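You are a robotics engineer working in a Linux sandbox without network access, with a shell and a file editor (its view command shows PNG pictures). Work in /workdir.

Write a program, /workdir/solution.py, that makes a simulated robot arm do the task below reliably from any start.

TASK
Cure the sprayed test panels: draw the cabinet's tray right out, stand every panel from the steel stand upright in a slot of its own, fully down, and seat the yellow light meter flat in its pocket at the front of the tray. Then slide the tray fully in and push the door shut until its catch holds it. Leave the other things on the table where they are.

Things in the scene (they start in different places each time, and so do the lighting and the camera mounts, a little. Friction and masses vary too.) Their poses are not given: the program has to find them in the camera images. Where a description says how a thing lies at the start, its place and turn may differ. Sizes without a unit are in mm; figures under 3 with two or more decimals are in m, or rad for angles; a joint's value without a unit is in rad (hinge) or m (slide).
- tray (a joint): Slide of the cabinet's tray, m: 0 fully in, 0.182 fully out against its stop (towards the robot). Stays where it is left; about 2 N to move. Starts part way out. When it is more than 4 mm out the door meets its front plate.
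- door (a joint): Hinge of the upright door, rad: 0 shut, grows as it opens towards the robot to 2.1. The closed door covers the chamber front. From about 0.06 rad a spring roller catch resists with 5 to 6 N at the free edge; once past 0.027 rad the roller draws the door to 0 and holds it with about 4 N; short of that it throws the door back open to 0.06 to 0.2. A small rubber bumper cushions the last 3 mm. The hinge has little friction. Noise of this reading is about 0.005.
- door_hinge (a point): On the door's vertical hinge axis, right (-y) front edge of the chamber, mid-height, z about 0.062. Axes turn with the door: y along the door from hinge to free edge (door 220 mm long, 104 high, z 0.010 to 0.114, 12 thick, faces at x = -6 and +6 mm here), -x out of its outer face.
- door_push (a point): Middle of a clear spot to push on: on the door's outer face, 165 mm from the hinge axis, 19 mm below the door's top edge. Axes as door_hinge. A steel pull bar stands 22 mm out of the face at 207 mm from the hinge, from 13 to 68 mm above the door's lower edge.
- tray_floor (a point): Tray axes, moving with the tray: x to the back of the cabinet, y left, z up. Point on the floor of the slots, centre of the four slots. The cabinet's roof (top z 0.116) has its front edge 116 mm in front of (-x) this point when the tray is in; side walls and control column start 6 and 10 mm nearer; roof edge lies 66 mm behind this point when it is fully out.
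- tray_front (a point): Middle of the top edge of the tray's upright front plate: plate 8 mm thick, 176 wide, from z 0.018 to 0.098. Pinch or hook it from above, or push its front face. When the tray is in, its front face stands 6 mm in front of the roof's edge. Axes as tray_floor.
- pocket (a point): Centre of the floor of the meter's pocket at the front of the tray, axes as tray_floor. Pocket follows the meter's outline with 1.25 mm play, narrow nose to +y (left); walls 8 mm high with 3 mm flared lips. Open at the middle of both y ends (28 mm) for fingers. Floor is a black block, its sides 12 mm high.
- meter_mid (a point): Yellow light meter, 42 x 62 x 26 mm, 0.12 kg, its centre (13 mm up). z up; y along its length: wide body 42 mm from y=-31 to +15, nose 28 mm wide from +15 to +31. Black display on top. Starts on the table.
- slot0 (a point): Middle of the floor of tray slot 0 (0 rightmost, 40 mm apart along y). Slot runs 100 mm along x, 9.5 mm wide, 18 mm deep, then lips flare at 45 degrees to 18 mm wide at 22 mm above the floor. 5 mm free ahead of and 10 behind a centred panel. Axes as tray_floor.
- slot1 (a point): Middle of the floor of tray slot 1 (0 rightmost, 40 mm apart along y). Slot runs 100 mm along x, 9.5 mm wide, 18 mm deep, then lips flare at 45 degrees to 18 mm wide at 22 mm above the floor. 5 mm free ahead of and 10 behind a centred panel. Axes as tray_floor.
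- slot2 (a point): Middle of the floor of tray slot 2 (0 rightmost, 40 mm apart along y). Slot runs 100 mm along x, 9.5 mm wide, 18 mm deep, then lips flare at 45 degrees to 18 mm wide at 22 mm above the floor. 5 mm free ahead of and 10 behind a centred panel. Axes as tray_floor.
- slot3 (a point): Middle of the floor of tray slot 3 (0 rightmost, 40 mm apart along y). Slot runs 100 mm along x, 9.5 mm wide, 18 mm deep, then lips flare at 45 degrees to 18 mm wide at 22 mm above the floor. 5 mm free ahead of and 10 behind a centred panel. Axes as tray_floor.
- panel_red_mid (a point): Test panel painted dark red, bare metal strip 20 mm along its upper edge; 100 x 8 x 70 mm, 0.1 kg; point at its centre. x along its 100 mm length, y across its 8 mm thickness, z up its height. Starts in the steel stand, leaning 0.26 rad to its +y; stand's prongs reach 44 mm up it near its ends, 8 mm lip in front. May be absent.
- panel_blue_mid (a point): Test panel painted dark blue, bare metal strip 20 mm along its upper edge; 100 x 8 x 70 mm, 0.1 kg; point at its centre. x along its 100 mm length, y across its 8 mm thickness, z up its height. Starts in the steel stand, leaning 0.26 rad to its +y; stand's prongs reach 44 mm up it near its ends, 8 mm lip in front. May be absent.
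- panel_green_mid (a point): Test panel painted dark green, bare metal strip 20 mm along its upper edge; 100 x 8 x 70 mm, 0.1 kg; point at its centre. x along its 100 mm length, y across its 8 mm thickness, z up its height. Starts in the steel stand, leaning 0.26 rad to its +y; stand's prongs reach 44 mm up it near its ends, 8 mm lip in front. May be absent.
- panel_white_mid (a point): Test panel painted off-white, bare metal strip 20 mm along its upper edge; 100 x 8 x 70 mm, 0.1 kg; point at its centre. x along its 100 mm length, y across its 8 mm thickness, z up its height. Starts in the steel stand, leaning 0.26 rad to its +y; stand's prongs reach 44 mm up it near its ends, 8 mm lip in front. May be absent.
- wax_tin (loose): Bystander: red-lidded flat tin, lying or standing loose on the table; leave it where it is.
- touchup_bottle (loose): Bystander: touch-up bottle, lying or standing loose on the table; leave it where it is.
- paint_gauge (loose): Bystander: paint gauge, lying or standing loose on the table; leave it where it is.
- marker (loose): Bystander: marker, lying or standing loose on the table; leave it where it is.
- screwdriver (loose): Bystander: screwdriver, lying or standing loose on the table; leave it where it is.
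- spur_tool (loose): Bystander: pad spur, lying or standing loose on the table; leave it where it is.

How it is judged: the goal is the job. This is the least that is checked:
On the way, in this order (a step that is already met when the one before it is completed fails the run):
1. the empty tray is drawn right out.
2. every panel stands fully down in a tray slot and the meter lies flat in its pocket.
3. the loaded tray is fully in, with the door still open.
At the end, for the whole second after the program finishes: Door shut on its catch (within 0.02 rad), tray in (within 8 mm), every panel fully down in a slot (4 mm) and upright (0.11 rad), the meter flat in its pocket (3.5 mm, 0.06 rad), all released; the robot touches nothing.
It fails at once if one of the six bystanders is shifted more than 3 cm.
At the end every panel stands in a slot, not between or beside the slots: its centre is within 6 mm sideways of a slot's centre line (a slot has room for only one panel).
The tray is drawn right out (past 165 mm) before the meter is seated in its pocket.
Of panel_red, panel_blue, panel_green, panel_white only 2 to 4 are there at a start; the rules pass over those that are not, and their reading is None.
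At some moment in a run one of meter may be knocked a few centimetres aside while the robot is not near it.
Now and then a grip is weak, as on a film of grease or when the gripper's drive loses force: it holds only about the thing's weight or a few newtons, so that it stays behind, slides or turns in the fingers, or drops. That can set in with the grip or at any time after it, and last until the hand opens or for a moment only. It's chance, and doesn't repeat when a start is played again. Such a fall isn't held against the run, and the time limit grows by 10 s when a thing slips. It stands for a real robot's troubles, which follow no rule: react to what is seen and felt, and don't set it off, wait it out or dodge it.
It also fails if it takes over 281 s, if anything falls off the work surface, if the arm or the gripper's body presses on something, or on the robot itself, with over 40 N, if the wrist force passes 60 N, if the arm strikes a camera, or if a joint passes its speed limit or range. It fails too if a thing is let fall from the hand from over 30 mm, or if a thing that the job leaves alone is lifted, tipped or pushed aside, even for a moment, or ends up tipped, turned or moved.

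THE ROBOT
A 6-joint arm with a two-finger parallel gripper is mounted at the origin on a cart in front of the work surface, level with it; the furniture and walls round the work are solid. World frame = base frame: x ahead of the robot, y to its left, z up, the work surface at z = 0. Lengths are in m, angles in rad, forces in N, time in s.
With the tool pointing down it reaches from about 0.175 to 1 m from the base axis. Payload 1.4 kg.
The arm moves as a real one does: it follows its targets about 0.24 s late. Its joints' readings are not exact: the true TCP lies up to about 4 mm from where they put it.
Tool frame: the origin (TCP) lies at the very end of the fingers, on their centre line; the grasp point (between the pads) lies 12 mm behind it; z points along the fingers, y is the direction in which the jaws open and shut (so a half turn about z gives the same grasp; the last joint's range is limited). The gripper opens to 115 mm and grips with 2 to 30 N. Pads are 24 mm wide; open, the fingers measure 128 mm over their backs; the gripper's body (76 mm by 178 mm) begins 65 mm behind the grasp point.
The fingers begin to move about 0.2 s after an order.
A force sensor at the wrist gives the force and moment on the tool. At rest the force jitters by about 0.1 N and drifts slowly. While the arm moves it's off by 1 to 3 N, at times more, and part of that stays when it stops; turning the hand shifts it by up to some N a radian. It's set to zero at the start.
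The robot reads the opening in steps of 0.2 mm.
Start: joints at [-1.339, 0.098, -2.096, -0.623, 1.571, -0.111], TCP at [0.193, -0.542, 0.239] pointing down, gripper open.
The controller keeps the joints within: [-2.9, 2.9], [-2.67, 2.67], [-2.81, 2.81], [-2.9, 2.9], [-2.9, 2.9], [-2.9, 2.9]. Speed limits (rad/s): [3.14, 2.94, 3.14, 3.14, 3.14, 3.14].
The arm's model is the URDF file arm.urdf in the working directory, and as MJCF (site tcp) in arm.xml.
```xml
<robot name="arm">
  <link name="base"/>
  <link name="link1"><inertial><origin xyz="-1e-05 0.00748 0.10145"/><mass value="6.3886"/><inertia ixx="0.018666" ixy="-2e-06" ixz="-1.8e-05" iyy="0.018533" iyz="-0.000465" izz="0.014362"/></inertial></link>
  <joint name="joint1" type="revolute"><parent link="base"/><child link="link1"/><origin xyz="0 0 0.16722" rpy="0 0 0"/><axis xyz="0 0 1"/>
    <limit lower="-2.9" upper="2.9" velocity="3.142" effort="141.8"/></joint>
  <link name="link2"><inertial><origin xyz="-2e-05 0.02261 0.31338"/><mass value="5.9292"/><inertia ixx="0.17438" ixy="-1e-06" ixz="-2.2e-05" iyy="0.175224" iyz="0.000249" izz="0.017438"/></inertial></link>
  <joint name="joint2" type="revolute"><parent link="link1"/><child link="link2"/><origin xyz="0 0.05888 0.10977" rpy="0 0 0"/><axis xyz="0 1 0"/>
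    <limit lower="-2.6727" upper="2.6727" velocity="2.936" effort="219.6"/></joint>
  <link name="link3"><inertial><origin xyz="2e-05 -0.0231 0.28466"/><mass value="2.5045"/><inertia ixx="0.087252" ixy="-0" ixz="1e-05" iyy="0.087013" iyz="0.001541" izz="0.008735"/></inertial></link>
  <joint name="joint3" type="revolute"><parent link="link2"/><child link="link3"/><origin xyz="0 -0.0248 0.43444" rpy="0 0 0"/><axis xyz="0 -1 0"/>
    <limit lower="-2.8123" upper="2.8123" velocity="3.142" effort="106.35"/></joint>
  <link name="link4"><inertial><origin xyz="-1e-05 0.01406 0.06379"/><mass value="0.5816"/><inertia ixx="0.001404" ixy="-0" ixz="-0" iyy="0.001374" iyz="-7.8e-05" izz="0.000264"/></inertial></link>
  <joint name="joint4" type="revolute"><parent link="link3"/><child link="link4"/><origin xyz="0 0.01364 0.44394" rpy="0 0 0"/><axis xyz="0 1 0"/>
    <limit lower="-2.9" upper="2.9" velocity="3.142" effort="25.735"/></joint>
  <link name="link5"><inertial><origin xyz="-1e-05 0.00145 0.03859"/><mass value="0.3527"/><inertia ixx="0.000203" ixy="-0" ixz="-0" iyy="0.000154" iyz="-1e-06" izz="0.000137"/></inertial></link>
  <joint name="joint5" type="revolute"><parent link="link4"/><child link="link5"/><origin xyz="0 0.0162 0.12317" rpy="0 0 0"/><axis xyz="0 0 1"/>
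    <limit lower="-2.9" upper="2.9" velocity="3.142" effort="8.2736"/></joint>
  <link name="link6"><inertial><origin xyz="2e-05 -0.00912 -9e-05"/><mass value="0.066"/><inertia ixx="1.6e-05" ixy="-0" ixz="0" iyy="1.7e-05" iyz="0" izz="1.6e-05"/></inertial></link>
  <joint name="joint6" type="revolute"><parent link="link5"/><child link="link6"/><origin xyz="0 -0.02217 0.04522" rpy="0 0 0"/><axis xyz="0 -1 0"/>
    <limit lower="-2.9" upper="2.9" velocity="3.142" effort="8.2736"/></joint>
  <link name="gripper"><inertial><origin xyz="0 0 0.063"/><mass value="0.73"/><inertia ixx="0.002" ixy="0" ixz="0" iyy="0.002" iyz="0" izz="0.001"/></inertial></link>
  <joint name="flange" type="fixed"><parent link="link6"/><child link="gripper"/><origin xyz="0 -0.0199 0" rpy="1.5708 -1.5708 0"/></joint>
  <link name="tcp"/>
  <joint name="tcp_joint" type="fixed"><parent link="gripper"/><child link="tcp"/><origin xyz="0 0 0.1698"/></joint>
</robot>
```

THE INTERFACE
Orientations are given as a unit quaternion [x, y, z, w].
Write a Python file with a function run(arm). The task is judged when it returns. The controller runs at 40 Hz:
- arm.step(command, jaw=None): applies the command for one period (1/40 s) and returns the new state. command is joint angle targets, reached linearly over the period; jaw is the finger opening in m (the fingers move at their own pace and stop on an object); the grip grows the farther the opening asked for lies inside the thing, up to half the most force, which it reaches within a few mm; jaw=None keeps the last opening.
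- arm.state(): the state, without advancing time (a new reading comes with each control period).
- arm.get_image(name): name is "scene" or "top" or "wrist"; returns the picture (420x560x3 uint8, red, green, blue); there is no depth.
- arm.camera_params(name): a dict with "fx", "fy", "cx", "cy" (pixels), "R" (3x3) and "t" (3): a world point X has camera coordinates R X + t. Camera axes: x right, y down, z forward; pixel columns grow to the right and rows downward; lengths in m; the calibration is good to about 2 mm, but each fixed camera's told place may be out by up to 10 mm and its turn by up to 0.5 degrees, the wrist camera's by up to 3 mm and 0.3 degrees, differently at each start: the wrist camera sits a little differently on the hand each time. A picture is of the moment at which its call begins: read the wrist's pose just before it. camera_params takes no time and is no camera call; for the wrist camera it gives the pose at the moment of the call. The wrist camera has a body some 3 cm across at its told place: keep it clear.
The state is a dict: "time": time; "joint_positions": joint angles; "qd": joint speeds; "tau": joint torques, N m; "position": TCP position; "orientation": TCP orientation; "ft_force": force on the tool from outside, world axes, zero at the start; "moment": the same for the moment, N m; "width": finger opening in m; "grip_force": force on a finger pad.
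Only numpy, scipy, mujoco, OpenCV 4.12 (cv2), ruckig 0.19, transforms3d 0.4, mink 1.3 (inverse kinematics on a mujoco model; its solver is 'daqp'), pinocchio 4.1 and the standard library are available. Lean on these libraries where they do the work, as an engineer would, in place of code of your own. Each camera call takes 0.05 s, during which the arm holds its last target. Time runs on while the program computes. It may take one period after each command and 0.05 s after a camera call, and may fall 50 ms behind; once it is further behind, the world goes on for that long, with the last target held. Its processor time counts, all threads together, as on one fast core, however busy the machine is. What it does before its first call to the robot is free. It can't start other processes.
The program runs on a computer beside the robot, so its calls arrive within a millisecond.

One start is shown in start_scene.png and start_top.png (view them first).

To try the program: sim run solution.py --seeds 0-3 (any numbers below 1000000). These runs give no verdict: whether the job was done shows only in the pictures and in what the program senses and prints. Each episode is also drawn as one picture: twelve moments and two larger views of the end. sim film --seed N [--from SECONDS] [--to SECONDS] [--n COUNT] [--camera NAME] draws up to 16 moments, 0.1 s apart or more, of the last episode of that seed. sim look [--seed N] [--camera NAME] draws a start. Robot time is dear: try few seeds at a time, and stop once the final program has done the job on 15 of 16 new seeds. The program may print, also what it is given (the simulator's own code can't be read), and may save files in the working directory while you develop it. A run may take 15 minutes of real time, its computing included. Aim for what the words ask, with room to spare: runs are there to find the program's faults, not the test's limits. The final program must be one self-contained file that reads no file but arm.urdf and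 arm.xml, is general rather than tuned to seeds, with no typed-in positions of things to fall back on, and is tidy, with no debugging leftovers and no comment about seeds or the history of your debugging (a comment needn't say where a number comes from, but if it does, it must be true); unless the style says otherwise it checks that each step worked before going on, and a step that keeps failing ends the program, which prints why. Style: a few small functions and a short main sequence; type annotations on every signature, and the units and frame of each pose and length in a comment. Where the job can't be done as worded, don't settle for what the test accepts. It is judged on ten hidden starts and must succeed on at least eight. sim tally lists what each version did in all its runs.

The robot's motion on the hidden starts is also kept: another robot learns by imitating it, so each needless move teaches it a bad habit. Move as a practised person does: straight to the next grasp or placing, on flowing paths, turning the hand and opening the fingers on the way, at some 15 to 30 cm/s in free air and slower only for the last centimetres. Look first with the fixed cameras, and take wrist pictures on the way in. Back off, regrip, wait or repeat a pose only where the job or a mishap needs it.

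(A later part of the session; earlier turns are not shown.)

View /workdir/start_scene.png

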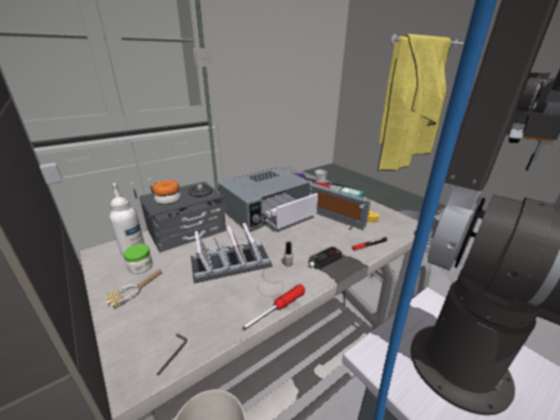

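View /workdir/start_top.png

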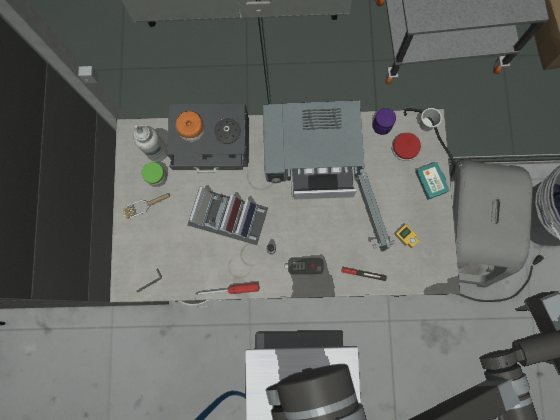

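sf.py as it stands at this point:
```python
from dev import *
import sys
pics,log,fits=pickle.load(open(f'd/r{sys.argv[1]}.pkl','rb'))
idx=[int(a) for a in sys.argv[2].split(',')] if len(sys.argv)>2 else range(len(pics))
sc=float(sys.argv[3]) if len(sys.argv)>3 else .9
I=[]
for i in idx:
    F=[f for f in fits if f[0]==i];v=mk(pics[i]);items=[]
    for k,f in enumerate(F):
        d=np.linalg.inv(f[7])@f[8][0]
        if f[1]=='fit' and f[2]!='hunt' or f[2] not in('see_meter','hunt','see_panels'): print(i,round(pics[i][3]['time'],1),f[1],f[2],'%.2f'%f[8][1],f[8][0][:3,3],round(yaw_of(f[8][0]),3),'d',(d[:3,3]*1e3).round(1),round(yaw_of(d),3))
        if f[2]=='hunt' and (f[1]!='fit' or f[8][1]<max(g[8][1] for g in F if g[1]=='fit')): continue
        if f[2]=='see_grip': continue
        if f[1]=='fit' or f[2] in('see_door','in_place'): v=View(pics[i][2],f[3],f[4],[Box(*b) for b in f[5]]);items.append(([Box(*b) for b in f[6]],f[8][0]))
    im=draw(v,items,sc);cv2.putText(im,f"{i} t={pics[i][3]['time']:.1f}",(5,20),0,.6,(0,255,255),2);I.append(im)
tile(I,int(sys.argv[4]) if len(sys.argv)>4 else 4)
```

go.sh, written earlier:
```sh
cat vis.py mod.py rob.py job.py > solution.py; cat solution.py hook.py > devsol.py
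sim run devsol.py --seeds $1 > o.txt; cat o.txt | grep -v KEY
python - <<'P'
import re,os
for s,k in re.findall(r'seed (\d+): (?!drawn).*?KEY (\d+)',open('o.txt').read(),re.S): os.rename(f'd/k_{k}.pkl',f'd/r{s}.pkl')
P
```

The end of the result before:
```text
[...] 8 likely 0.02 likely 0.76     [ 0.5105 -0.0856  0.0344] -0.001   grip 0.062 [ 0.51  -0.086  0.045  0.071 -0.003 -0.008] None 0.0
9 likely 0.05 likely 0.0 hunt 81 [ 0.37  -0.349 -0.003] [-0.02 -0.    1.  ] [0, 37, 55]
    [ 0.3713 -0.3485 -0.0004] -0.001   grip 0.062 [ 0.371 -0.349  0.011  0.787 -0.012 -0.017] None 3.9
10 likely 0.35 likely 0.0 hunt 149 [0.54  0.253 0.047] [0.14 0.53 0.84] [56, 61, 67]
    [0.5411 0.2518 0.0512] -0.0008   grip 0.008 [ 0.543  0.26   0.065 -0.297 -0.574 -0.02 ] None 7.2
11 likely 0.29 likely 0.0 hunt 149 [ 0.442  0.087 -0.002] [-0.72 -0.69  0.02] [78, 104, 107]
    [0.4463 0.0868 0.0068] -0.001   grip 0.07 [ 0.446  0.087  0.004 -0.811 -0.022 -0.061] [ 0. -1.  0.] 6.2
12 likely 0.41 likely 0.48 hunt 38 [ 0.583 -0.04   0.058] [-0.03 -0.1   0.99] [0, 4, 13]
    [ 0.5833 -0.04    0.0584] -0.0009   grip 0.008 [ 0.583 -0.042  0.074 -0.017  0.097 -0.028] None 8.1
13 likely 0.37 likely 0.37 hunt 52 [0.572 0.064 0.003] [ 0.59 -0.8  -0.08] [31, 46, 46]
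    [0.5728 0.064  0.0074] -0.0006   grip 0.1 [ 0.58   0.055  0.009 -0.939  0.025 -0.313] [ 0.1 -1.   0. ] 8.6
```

```bash
cd /workdir; bash go.sh 25-26 1 | grep -v '^    put\|in_place'
```

```text
seed 25: stopped at 37.01 s: the force at the wrist passed 60 N (37.01 s)
  peaks (forces smoothed over 0.04 s; joint_speed as a share of its limit): {'wrist_N': 66.32, 'joint_speed': 0.32}
  printed:
    see_door 0.25 1.71
    bays [(np.float64(143.4), [0, 3]), (np.float64(131.1), [0, 1, 3]), (np.float64(103.9), [0, 2, 3])]
    Weak grip: gripping again
    see_thing 0.57 [ 0.005   0.0009 -0.0002]
    see_thing 0.77 [-0.0042 -0.0017 -0.0003]
    see_grip 0.75 [-0.0003  0.     -0.0105] 0.013
    push 0.1457
    Pushing the tray in, try 1: the hand met something on its way
seed 26: ran (84.23 s, 2.0 s of it while the program computed)
  peaks (forces smoothed over 0.04 s; joint_speed as a share of its limit): {'wrist_N': 55.3, 'joint_speed': 0.52}
  printed:
    see_door 0.23 1.86
    bays [(np.float64(298.7), [0, 1, 2, 3]), (np.float64(248.0), [0, 1, 3]), (np.float64(242.4), [0, 1, 2])]
    INJECT 10.7 [0.501 0.216 0.155]
    Looking for it again: it slipped out of the fingers
    likely 0.33 likely 0.0 hunt 166 [ 0.458  0.084 -0.003] [-0.97 -0.26  0.03] [73, 117, 120]
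    see_thing 0.44 [ 0.0005 -0.0033 -0.0001]
    see_thing 0.79 [-0.001   0.0053 -0.0008]
    see_thing 0.66 [-0.0011  0.0022 -0.0003]
    Weak grip: gripping again
    Picking it up, try 1: the hand met something on its way
    see_thing 0.47 [-0.0005  0.0004 -0.0001]
    see_thing 0.75 [-0.0015  0.0004 -0.001 ]
    see_grip 0.73 [ 0.0008  0.     -0.0088] 0.009
    push -0.0005
    see_door 0.66 0.01
    Done: 4 panels and the meter are in, the door is shut
seed 25 drawn, picture: /workdir/pics/film_64_25.png
seed 26 drawn, picture: /workdir/pics/film_64_26.png
2 run
```

```bash
cd /workdir; cat o.txt | head -24; cat lg.py; python sf.py 25 3,4,5,6,7,8,9,10,11,12,13 .9 4
```

View /workdir/m.png

```text
seed 25: stopped at 37.01 s: the force at the wrist passed 60 N (37.01 s)
  peaks (forces smoothed over 0.04 s; joint_speed as a share of its limit): {'wrist_N': 66.32, 'joint_speed': 0.32}
  printed:
    see_door 0.25 1.71
    bays [(np.float64(143.4), [0, 3]), (np.float64(131.1), [0, 1, 3]), (np.float64(103.9), [0, 2, 3])]
    Weak grip: gripping again
    put -0.0
    in_place 0.66 [-0.0203  0.      0.    ] 0.0
    see_thing 0.57 [ 0.005   0.0009 -0.0002]
    put 0.0063
    in_place 0.55 [0.0049 0.0007 0.    ] 0.0
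    put -0.0
    in_place 0.66 [ 0.0021 -0.0014  0.    ] 0.0
    see_thing 0.77 [-0.0042 -0.0017 -0.0003]
    see_grip 0.75 [-0.0003  0.     -0.0105] 0.013
    put 0.0051
    in_place 0.77 [ 0.0013 -0.0003 -0.0012] 0.029
    push 0.1457
    Pushing the tray in, try 1: the hand met something on its way
seed 26: ran (84.23 s, 2.0 s of it while the program computed)
  peaks (forces smoothed over 0.04 s; joint_speed as a share of its limit): {'wrist_N': 55.3, 'joint_speed': 0.52}
  printed:
    see_door 0.23 1.86
    bays [(np.float64(298.7), [0, 1, 2, 3]), (np.float64(248.0), [0, 1, 3]), (np.float64(242.4), [0, 1, 2])]
import pickle,sys,numpy as np
np.set_printoptions(precision=1,suppress=True,linewidth=200)
import mujoco
m=mujoco.MjModel.from_xml_path('arm.xml');d=mujoco.MjData(m)
pics,log,fits=pickle.load(open(f'd/r{sys.argv[1]}.pkl','rb'))
st=int(sys.argv[4]) if len(sys.argv)>4 else 1
for n,q,j,s in log[::st]:
    if float(sys.argv[2])<=s['time']<=float(sys.argv[3]):
        d.qpos[:]=q;mujoco.mj_kinematics(m,d)
        print('%.3f'%s['time'],n[1:3],d.site_xpos[0]*1e3,s['position']*1e3,s['ft_force'],'%.1f %.1f %.1f'%(j*1e3,s['width']*1e3,s['grip_force']))
3 7.8 search see_stand 0.25 [0.5024 0.2581 0.    ] -0.087 d [-4.8  9.6  0. ] -0.0
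3 7.8 fit see_stand 0.31 [0.5008 0.2571 0.0013] -0.071 d [-1.5 -1.1  1.3] 0.016
4 8.5 search see_stand 0.60 [0.5006 0.2547 0.0013] -0.077 d [ 0.  -2.4  0. ] -0.006
4 8.5 fit see_stand 0.56 [ 0.5006  0.2542 -0.0013] -0.081 d [ 0.  -0.5 -2.5] -0.004
6 13.3 fit evidence_for 0.39 [0.4926 0.1901 0.0619] -0.077 d [-0.4 -0.1  0. ] 0.004
6 13.3 fit evidence_for 0.00 [ 0.5985 -0.1198  0.0583] 0.023 d [0. 0. 0.] 0.0
6 13.3 fit evidence_for 0.72 [ 0.4583  0.0836 -0.0031] -1.309 d [ 0.   0.1 -0. ] -0.0
6 13.3 fit evidence_for 0.72 [ 0.4583  0.0836 -0.0031] -1.309 d [-0. -0.  0.] 0.0
6 13.3 fit evidence_for 0.00 [ 0.591  -0.091   0.0596] 3.141 d [0. 0. 0.] -0.0
6 13.3 fit evidence_for 0.34 [0.3838 0.0435 0.058 ] 1.419 d [-0. -0. -0.] 0.0
6 13.3 fit evidence_for 0.46 [ 0.5982 -0.0174  0.0657] -0.012 d [-0.1  0.2 -0.2] 0.001
6 13.3 fit evidence_for 0.50 [0.373  0.0477 0.0651] -1.979 d [ 0. -0.  0.] 0.001
6 13.3 fit evidence_for 0.68 [ 0.5914 -0.0463  0.0399] -3.112 d [-0.  0.  0.] 0.0
6 13.3 fit evidence_for 0.46 [ 0.5997 -0.0688  0.0688] -3.132 d [ 0.  -0.   0.1] 0.0
6 13.3 fit evidence_for 0.46 [0.5981 0.005  0.0679] -3.112 d [-0.1 -0.  -0. ] -0.001
6 13.3 fit evidence_for 0.72 [ 0.4583  0.0837 -0.0031] -1.308 d [ 0.  0. -0.] 0.0
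6 13.3 fit evidence_for 0.00 [ 0.5926 -0.1047  0.041 ] 0.025 d [0. 0. 0.] 0.0
6 13.3 fit evidence_for 0.57 [ 0.5983 -0.0162  0.0699] 0.019 d [0. 0. 0.] -0.0
6 13.3 fit evidence_for 0.53 [0.469  0.0794 0.0209] -1.369 d [0. 0. 0.] -0.0
6 13.3 fit evidence_for 0.72 [ 0.4583  0.0837 -0.0031] -1.31 d [-0.  0. -0.] 0.0
6 13.3 fit evidence_for 0.00 [ 0.5915 -0.0972  0.0576] 0.042 d [ 0.  0. -0.] -0.0
6 13.3 fit evidence_for 0.30 [0.3757 0.0128 0.0516] 1.61 d [ 0.  -0.1 -0.2] 0.001
6 13.3 fit evidence_for 0.50 [0.474  0.0779 0.0306] -1.357 d [ 0.1 -0.  -0. ] -0.0
6 13.3 fit evidence_for 0.44 [0.3714 0.1843 0.0284] 2.023 d [ 0.  0. -0.] 0.001
6 13.3 fit evidence_for 0.49 [0.475  0.0882 0.0227] -1.293 d [ 0.  -0.1  0.2] 0.001
6 13.3 fit evidence_for 0.52 [0.4781 0.0806 0.0253] 1.76 d [ 0.  -0.  -0.1] -0.0
6 13.3 fit evidence_for 0.30 [0.4004 0.1575 0.0612] 1.822 d [ 0. -0.  0.] -0.001
6 13.3 fit evidence_for 0.38 [0.4501 0.1712 0.057 ] -1.273 d [ 0.  -0.1  0. ] 0.001
6 13.3 fit evidence_for 0.38 [0.4149 0.2038 0.0175] -1.143 d [-0.1 -0.1  0.3] 0.001
6 13.3 fit evidence_for 0.62 [ 0.4767  0.0886 -0.0023] 1.835 d [-0.  0.  0.] 0.002
6 13.3 fit evidence_for 0.38 [0.4373 0.1736 0.0374] -1.61 d [ 0. -0. -0.] -0.0
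6 13.3 fit evidence_for 0.33 [0.469  0.1641 0.0902] -1.195 d [-0.   0.1 -0. ] -0.001
6 13.3 fit evidence_for 0.33 [0.4343 0.1754 0.0333] -1.512 d [ 0.1 -0.2  0. ] -0.002
6 13.3 fit evidence_for 0.48 [0.4968 0.081  0.0399] 1.774 d [ 0. -0. -0.] 0.0
6 13.3 fit evidence_for 0.61 [ 0.4767  0.0886 -0.0022] 1.836 d [-0.  0.  0.] 0.002
6 13.3 fit evidence_for 0.32 [0.472  0.1662 0.0966] -1.328 d [ 0.  -0.1  0.1] -0.0
6 13.3 fit evidence_for 0.52 [0.4739 0.0857 0.0187] -1.321 d [-0.  -0.1  0.1] -0.0
7 17.1 search see_thing 0.56 [0.4612 0.0803 0.0043] -1.309 d [ 3. -0.  1.] 0.0
7 17.1 fit see_thing 0.44 [0.4619 0.0801 0.0043] -1.308 d [ 0.4 -0.  -0.6] 0.001
8 23.8 search see_thing 0.77 [ 0.719  -0.0539  0.1193] 0.023 d [-1.  0. -3.] 0.0
8 23.8 fit see_thing 0.79 [ 0.719  -0.0517  0.1184] 0.016 d [ 0.1 -0.8 -2.3] 0.005
9 30.2 search see_thing 0.69 [ 0.72   -0.0549  0.1503] 0.023 d [0. 2. 0.] 0.0
9 30.2 fit see_thing 0.66 [ 0.719  -0.0548  0.1499] 0.033 d [-1.   0.2 -0.3] 0.009
10 32.9 search see_tray 0.61 [ 0.5915 -0.0599 -0.0007] 0.017 d [-3.6  0.   0. ] -0.006
10 32.9 fit see_tray 0.55 [ 0.5916 -0.0605 -0.0019] 0.019 d [ 0.2 -0.6 -1.2] 0.002
10 32.9 search see_tray 0.48 [ 0.5916 -0.0605 -0.0019] 0.019 d [0. 0. 0.] 0.0
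11 35.0 search in_place 0.62 [ 0.5955 -0.1212  0.0571] 0.019 d [ 0.7 -0.7  0. ] 0.0
12 37.1 search see_stand 0.64 [ 0.5007  0.2554 -0.0013] -0.081 d [0.  1.2 0. ] -0.0
12 37.1 fit see_stand 0.60 [ 0.5002  0.2552 -0.0018] -0.079 d [-0.5 -0.3 -0.6] 0.002
13 40.9 search see_tray 0.69 [ 0.5916 -0.0594 -0.0019] 0.019 d [0.  1.2 0. ] 0.0
13 40.9 fit see_tray 0.57 [ 0.5915 -0.0604 -0.0021] 0.02 d [-0.1 -1.1 -0.2] 0.0
13 40.9 search see_tray 0.57 [ 0.5921 -0.0604 -0.0021] 0.02 d [0.6 0.  0. ] 0.0
```

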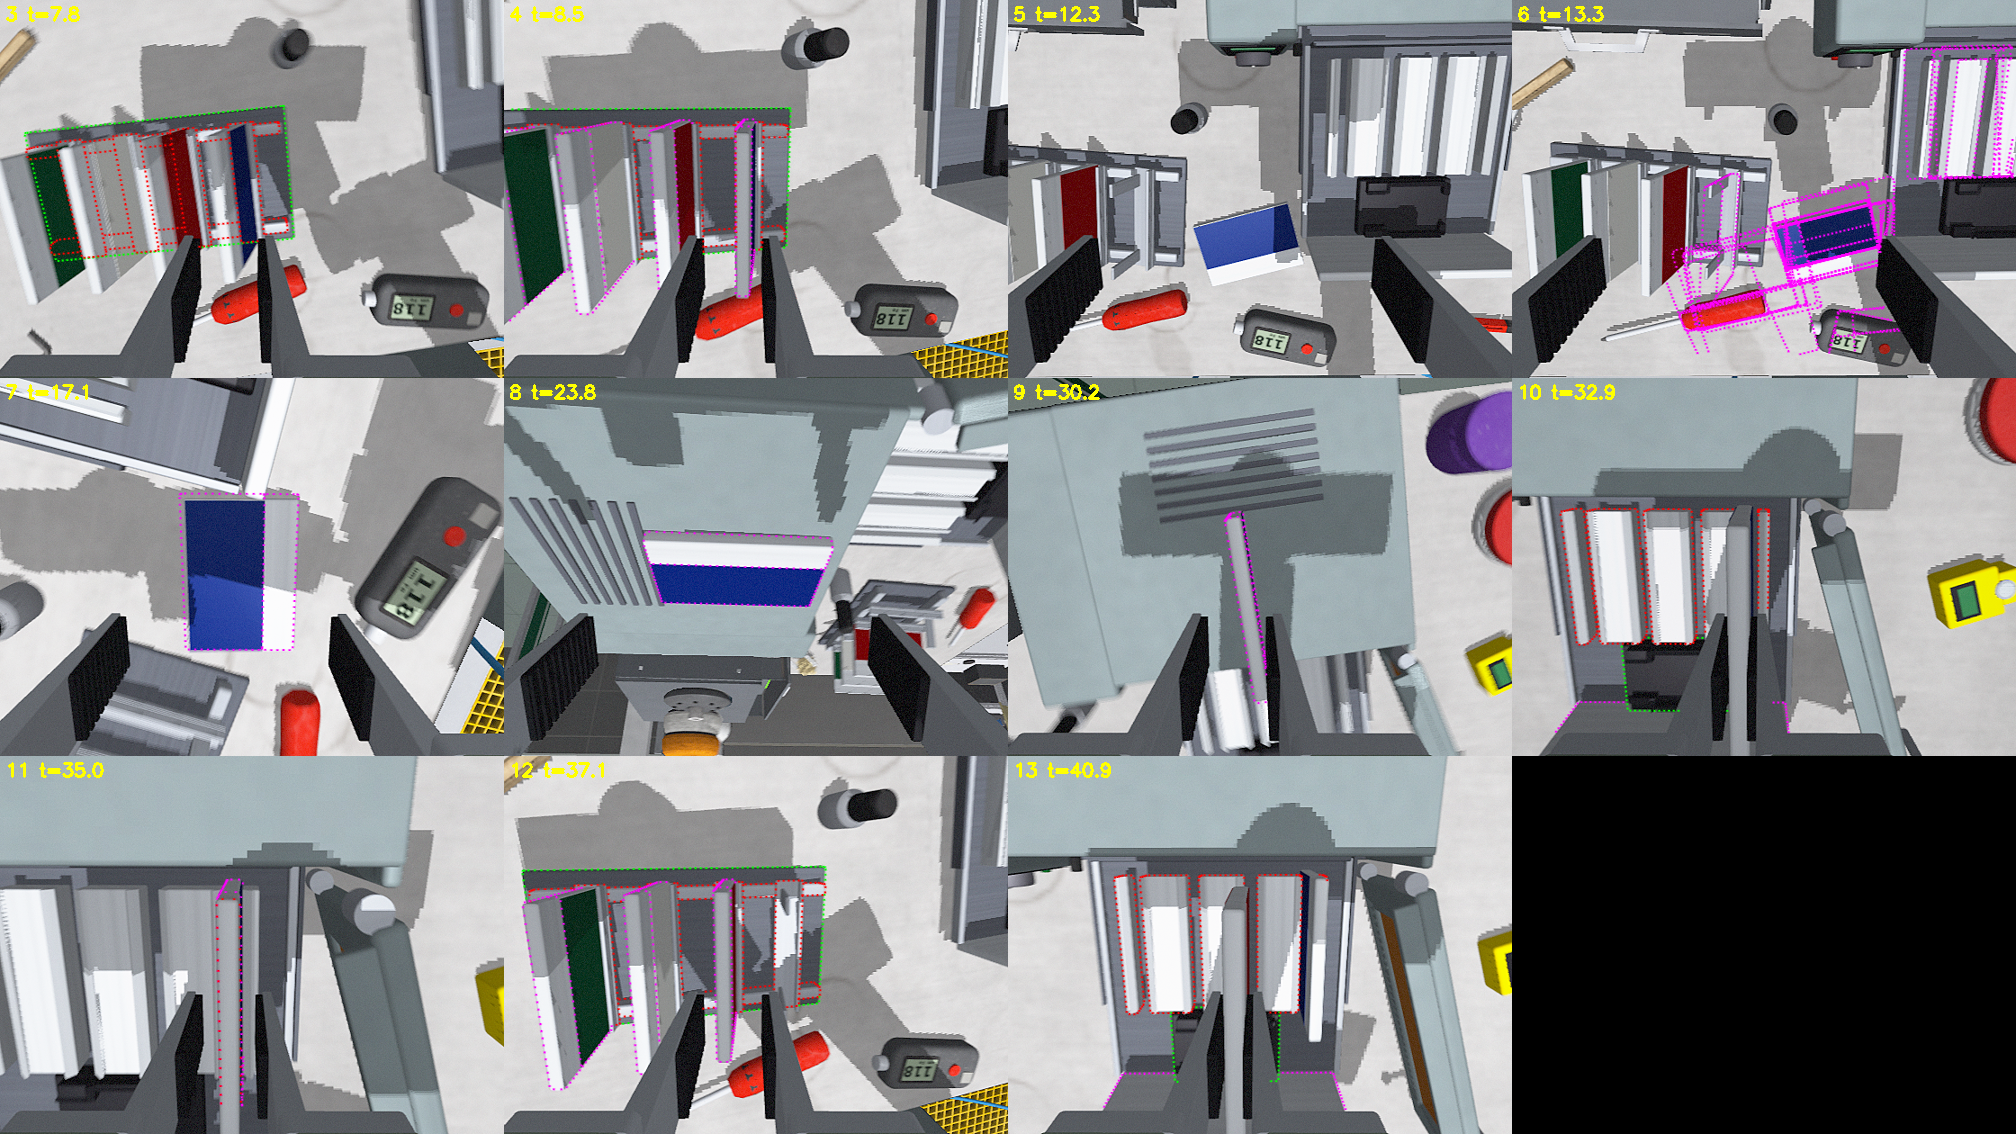

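```bash
cd /workdir; mv d/r25.pkl d/r26.pkl; sim film --seed 25 --from 8 --to 23 --n 16 --camera wrist; python lg.py 26 40 70 1 | awk '1' | python -c "
import sys,re
L=sys.stdin.read().split('\n')
import numpy as np
F=[np.linalg.norm([float(x) for x in re.findall(r'\[([^\]]*)\]',l)[3].split()]) if l else 0 for l in L]
i=int(np.argmax(F));print('\n'.join(L[i-100:i+30:3]))"
```

```text
picture: /workdir/pics/part_0_25.png
44.758 ['move_until', 'move'] [506.8 296.5 149.9] [519.5 244.  150.9] [-0.5  0.9  0.2] 24.0 24.0 0.0
44.833 ['move_until', 'move'] [505.  303.9 148.1] [515.4 262.3 151. ] [ 0.7  1.4 -0.7] 24.0 24.0 0.0
44.908 ['move_until', 'move'] [504.2 305.1 142.2] [511.9 278.  150.9] [ 0.1  0.9 -0.2] 24.0 24.0 0.0
44.983 ['move_until', 'move'] [503.9 302.9 132.6] [509.3 289.6 149.8] [-0.7  0.5  0.6] 24.0 24.0 0.0
45.058 ['move_until', 'move'] [503.8 300.6 123.9] [507.4 296.2 146.1] [0.6 0.5 0.3] 24.0 24.0 0.0
45.183 ['move_until', 'move'] [503.7 299.4 119.4] [505.2 299.1 134.5] [-0.3  0.2 -0.6] 24.0 24.0 0.0
45.258 ['move_until', 'move'] [503.6 298.6 116.3] [504.1 298.7 127.7] [-0.3  0.6 -0.5] 24.0 24.0 0.0
45.333 ['move_until', 'move'] [503.4 297.  110.3] [503.6 298.3 123. ] [-0.4  0.1 -0.3] 24.0 24.0 0.0
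45.408 ['move_until', 'move'] [503.1 295.  102.3] [503.8 298.3 119.4] [ 0.5 -0.2 -0.6] 24.0 24.0 0.0
45.483 ['move_until', 'move'] [502.9 292.8  94.1] [503.9 298.  115.2] [ 0.3  0.2 -0.6] 24.0 24.0 0.0
45.558 ['move_until', 'move'] [502.6 290.8  86.2] [503.8 296.8 109.1] [ 0.3  0.2 -0.4] 24.0 24.0 0.0
45.633 ['move_until', 'move'] [502.4 289.2  80.2] [503.3 294.9 101.5] [ 0.4 -0.1 -0.2] 24.0 24.0 0.0
45.708 ['move_until', 'move'] [502.4 288.5  77.5] [502.7 292.8  93.6] [ 0.2  0.5 -0.6] 24.0 24.0 0.0
45.783 ['move_until', 'move'] [502.3 287.9  75.2] [502.1 290.9  86.7] [-0.6  0.5 -0.8] 24.0 24.0 0.0
45.858 ['move_until', 'move'] [502.3 287.3  72.7] [501.9 289.6  81.8] [ 0.1  0.7 -0.4] 24.0 24.0 0.0
45.933 ['move_until', 'move'] [502.2 286.7  70.6] [502.2 288.8  78.6] [-0.3  0.4 -0.1] 24.0 24.0 0.0
46.008 ['move_until', 'move'] [502.2 286.6  70.1] [502.5 288.2  76.1] [-0.9  0.1 -0. ] 24.0 24.0 0.0
46.083 ['grip', 'lift'] [502.2 286.6  70.1] [502.5 287.6  74. ] [-0.2  0.1 -0.4] 0.0 24.0 0.0
46.158 ['grip', 'lift'] [502.2 286.6  70.1] [502.3 287.2  72.4] [-0.1 -0.2 -0.1] 0.0 24.0 0.0
46.233 ['grip', 'lift'] [502.2 286.6  70.1] [502.3 286.9  71.5] [-0.1  0.  -0. ] 0.0 24.0 0.0
46.308 ['grip', 'lift'] [502.2 286.6  70.1] [502.3 286.9  71.1] [-0.2  0.3  0.1] 0.0 20.5 0.0
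46.383 ['grip', 'lift'] [502.2 286.6  70.1] [502.5 286.7  70.9] [-5.7 -2.   6.6] 0.0 10.6 4.7
46.458 ['move_until', 'lift'] [502.2 286.6  70.2] [502.9 285.4  71. ] [-7.3 -6.4 14.9] 0.0 8.1 15.0
46.533 ['move_until', 'lift'] [502.3 287.2  72.3] [502.9 285.4  71. ] [-8.2 -6.6 15.1] 0.0 8.1 15.0
46.608 ['move_until', 'lift'] [502.4 289.   79. ] [502.8 285.3  70.8] [ 0.1 -5.6  2.1] 0.0 8.1 12.6
46.683 ['move_until', 'lift'] [502.6 292.2  91.1] [502.  285.3  71. ] [ 0.3 -3.2 -0.7] 0.0 7.9 11.6
46.758 ['move_until', 'lift'] [502.9 296.1 106.1] [500.8 286.2  73.8] [-1.  -1.1 -2.2] 0.0 7.9 11.5
46.833 ['move_until', 'lift'] [503.3 300.2 121.5] [501.  288.5  81.8] [-0.1 -1.3 -1.6] 0.0 7.9 11.5
46.908 ['move_until', 'lift'] [503.6 304.3 136.9] [502.1 292.3  93.9] [ 0.1 -0.1 -1.1] 0.0 5.7 0.0
46.983 ['move_until', 'feel'] [502.1 292.1  93.4] [503.8 296.5 107.8] [0.3 0.4 1.5] 0.0 1.1 0.0
47.058 ['move_until', 'feel'] [502.1 291.6  91. ] [506.9 299.  114.9] [0.6 0.3 2. ] 0.0 0.5 0.0
47.133 ['move_until', 'feel'] [502.1 290.9  88.2] [505.7 297.6 109.2] [-0.5  0.7 -0.6] 0.0 0.5 0.0
47.208 ['move_until', 'feel'] [502.2 290.2  85.3] [502.4 294.4  98.7] [ 0.3 -0.8  0.2] 0.0 0.5 0.0
47.283 ['move_until', 'feel'] [502.2 289.5  82.5] [501.6 293.   92.3] [-27.2   0.5  56.3] 0.0 0.5 26.9
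47.358 ['release', 'lift'] [501.6 293.   92.3] [503.6 294.1  92. ] [-21.9   1.   42.2] 16.0 0.5 20.2
47.433 ['release', 'lift'] [501.6 293.   92.3] [503.9 294.3  92. ] [-20.2   1.7  39.9] 16.0 0.5 19.3
47.508 ['release', 'lift'] [501.6 293.   92.3] [503.7 294.5  92.1] [-8.   6.3 22.5] 16.0 1.6 11.4
47.583 ['release', 'lift'] [501.6 293.   92.3] [503.5 294.5  92.1] [-4.5  5.1 17.7] 16.0 10.2 9.2
47.658 ['move_until', 'move'] [501.6 292.8  91.7] [503.5 294.4  92.1] [-2.4  4.8 15. ] 16.0 14.8 7.8
47.733 ['move_until', 'move'] [501.7 292.2  89.5] [503.5 294.3  92. ] [-1.9  4.5 14.4] 16.0 15.7 7.5
47.808 ['move_until', 'move'] [501.7 291.4  86.7] [503.5 294.3  92. ] [-2.   4.2 14.3] 16.0 15.9 7.4
47.883 ['move_until', 'move'] [501.8 290.6  83.9] [503.7 294.6  91.9] [-8.   5.8 21.3] 16.0 15.9 11.1
47.958 ['release', 'retry'] [503.9 294.9  91.8] [504.2 295.8  91.6] [-19.   10.   37.9] 25.9 16.1 19.3
48.033 ['release', 'retry'] [503.9 294.9  91.8] [504.3 296.7  91.4] [-17.8   9.5  35.2] 25.9 16.1 18.0
```

View /workdir/pics/part_0_25.png

```bash
cd /workdir; python - <<'P'
import pickle,glob,numpy as np
for f in sorted(glob.glob('d/r*.pkl'),key=lambda s:int(s[3:-4])):
    log=pickle.load(open(f,'rb'))[1];segs=[];cur=None
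    for n,q,j,s in log:
        if j==0 and cur is None and s['grip_force']>13 and s['width']>.005: cur=[]
        if cur is not None:
            if j!=0: segs.append(cur);cur=None
            else: cur.append(s['grip_force'])
    print(f,['%.1f/%.1f'%(min(c),np.median(c)) for c in segs])
P
```

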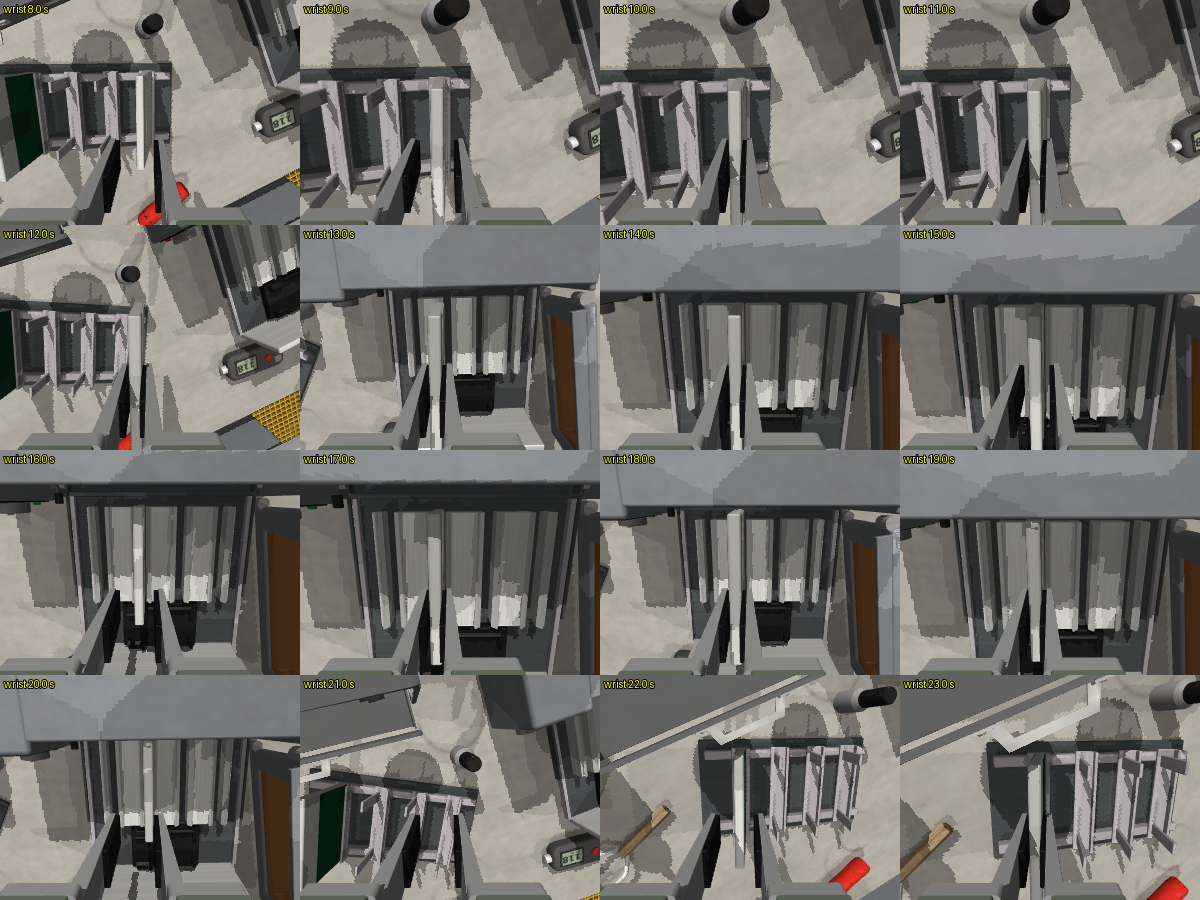

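```text
d/r0.pkl ['15.0/15.0', '15.0/15.0', '15.0/15.0']
d/r1.pkl ['15.0/15.0', '15.0/15.0', '15.0/15.0', '15.0/15.0']
d/r2.pkl ['15.0/15.0', '15.0/15.0', '15.0/15.0', '15.0/15.0']
d/r3.pkl ['15.0/15.0', '15.0/15.0', '15.0/15.0', '15.0/15.0']
d/r4.pkl ['15.0/15.0', '15.0/15.0', '15.0/15.0', '14.9/15.0', '15.0/15.0', '15.0/15.0']
d/r5.pkl ['15.0/15.0', '15.0/15.0', '15.0/15.0', '15.0/15.0']
d/r6.pkl ['15.0/15.0', '15.0/15.0', '15.0/15.0', '15.0/15.0']
d/r7.pkl ['15.0/15.0', '15.0/15.0', '15.0/15.0', '15.0/15.0', '15.0/15.0', '15.0/15.0']
d/r8.pkl ['15.0/15.0', '15.0/15.0', '15.0/15.0']
d/r9.pkl ['15.0/15.0', '15.0/15.0', '15.0/15.0', '15.0/15.0']
d/r10.pkl ['15.0/15.0', '15.0/15.0', '15.0/15.0', '15.0/15.0']
d/r11.pkl ['15.0/15.0', '15.0/15.0', '15.0/15.0']
d/r12.pkl ['15.0/15.0', '15.0/15.0', '15.0/15.0', '15.0/15.0', '14.9/14.9', '15.0/15.0']
d/r13.pkl ['15.0/15.0', '15.0/15.0', '15.0/15.0', '5.2/5.2', '15.0/15.0', '15.0/15.0']
d/r14.pkl ['0.0/15.0']
d/r15.pkl ['0.0/15.0']
d/r16.pkl ['0.0/15.0']
d/r17.pkl ['0.0/15.0']
d/r18.pkl ['0.0/15.0', '0.0/15.0']
d/r19.pkl ['0.0/15.0']
d/r20.pkl ['6.6/15.0', '15.0/15.0', '0.0/15.0', '14.9/15.0', '15.0/15.0']
d/r21.pkl ['15.0/15.0', '15.0/15.0', '15.0/15.0', '15.0/15.0', '0.0/15.0', '15.0/15.0']
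d/r22.pkl ['15.0/15.0', '15.0/15.0', '15.0/15.0', '0.0/15.0']
d/r23.pkl ['0.0/15.0', '14.9/15.0', '15.0/15.0', '15.0/15.0']
d/r24.pkl ['0.0/15.0', '15.0/15.0', '15.0/15.0', '15.0/15.0']
d/r26.pkl ['0.0/15.0', '15.0/15.0', '15.0/15.0', '15.0/15.0', '15.0/15.0', '0.0/11.5', '15.0/15.0', '15.0/15.0', '15.0/15.0']
```

```bash
cd /workdir; sim film --seed 25 --from 31.5 --to 37 --n 16 --camera wrist; sim film --seed 25 --from 9 --to 12 --n 16 --camera wrist; ls -t pics | head -3
```

View /workdir/pics/film_64_25.png

```text
picture: /workdir/pics/part_1_25.png
picture: /workdir/pics/part_2_25.png
part_2_25.png
part_1_25.png
part_0_25.png
```

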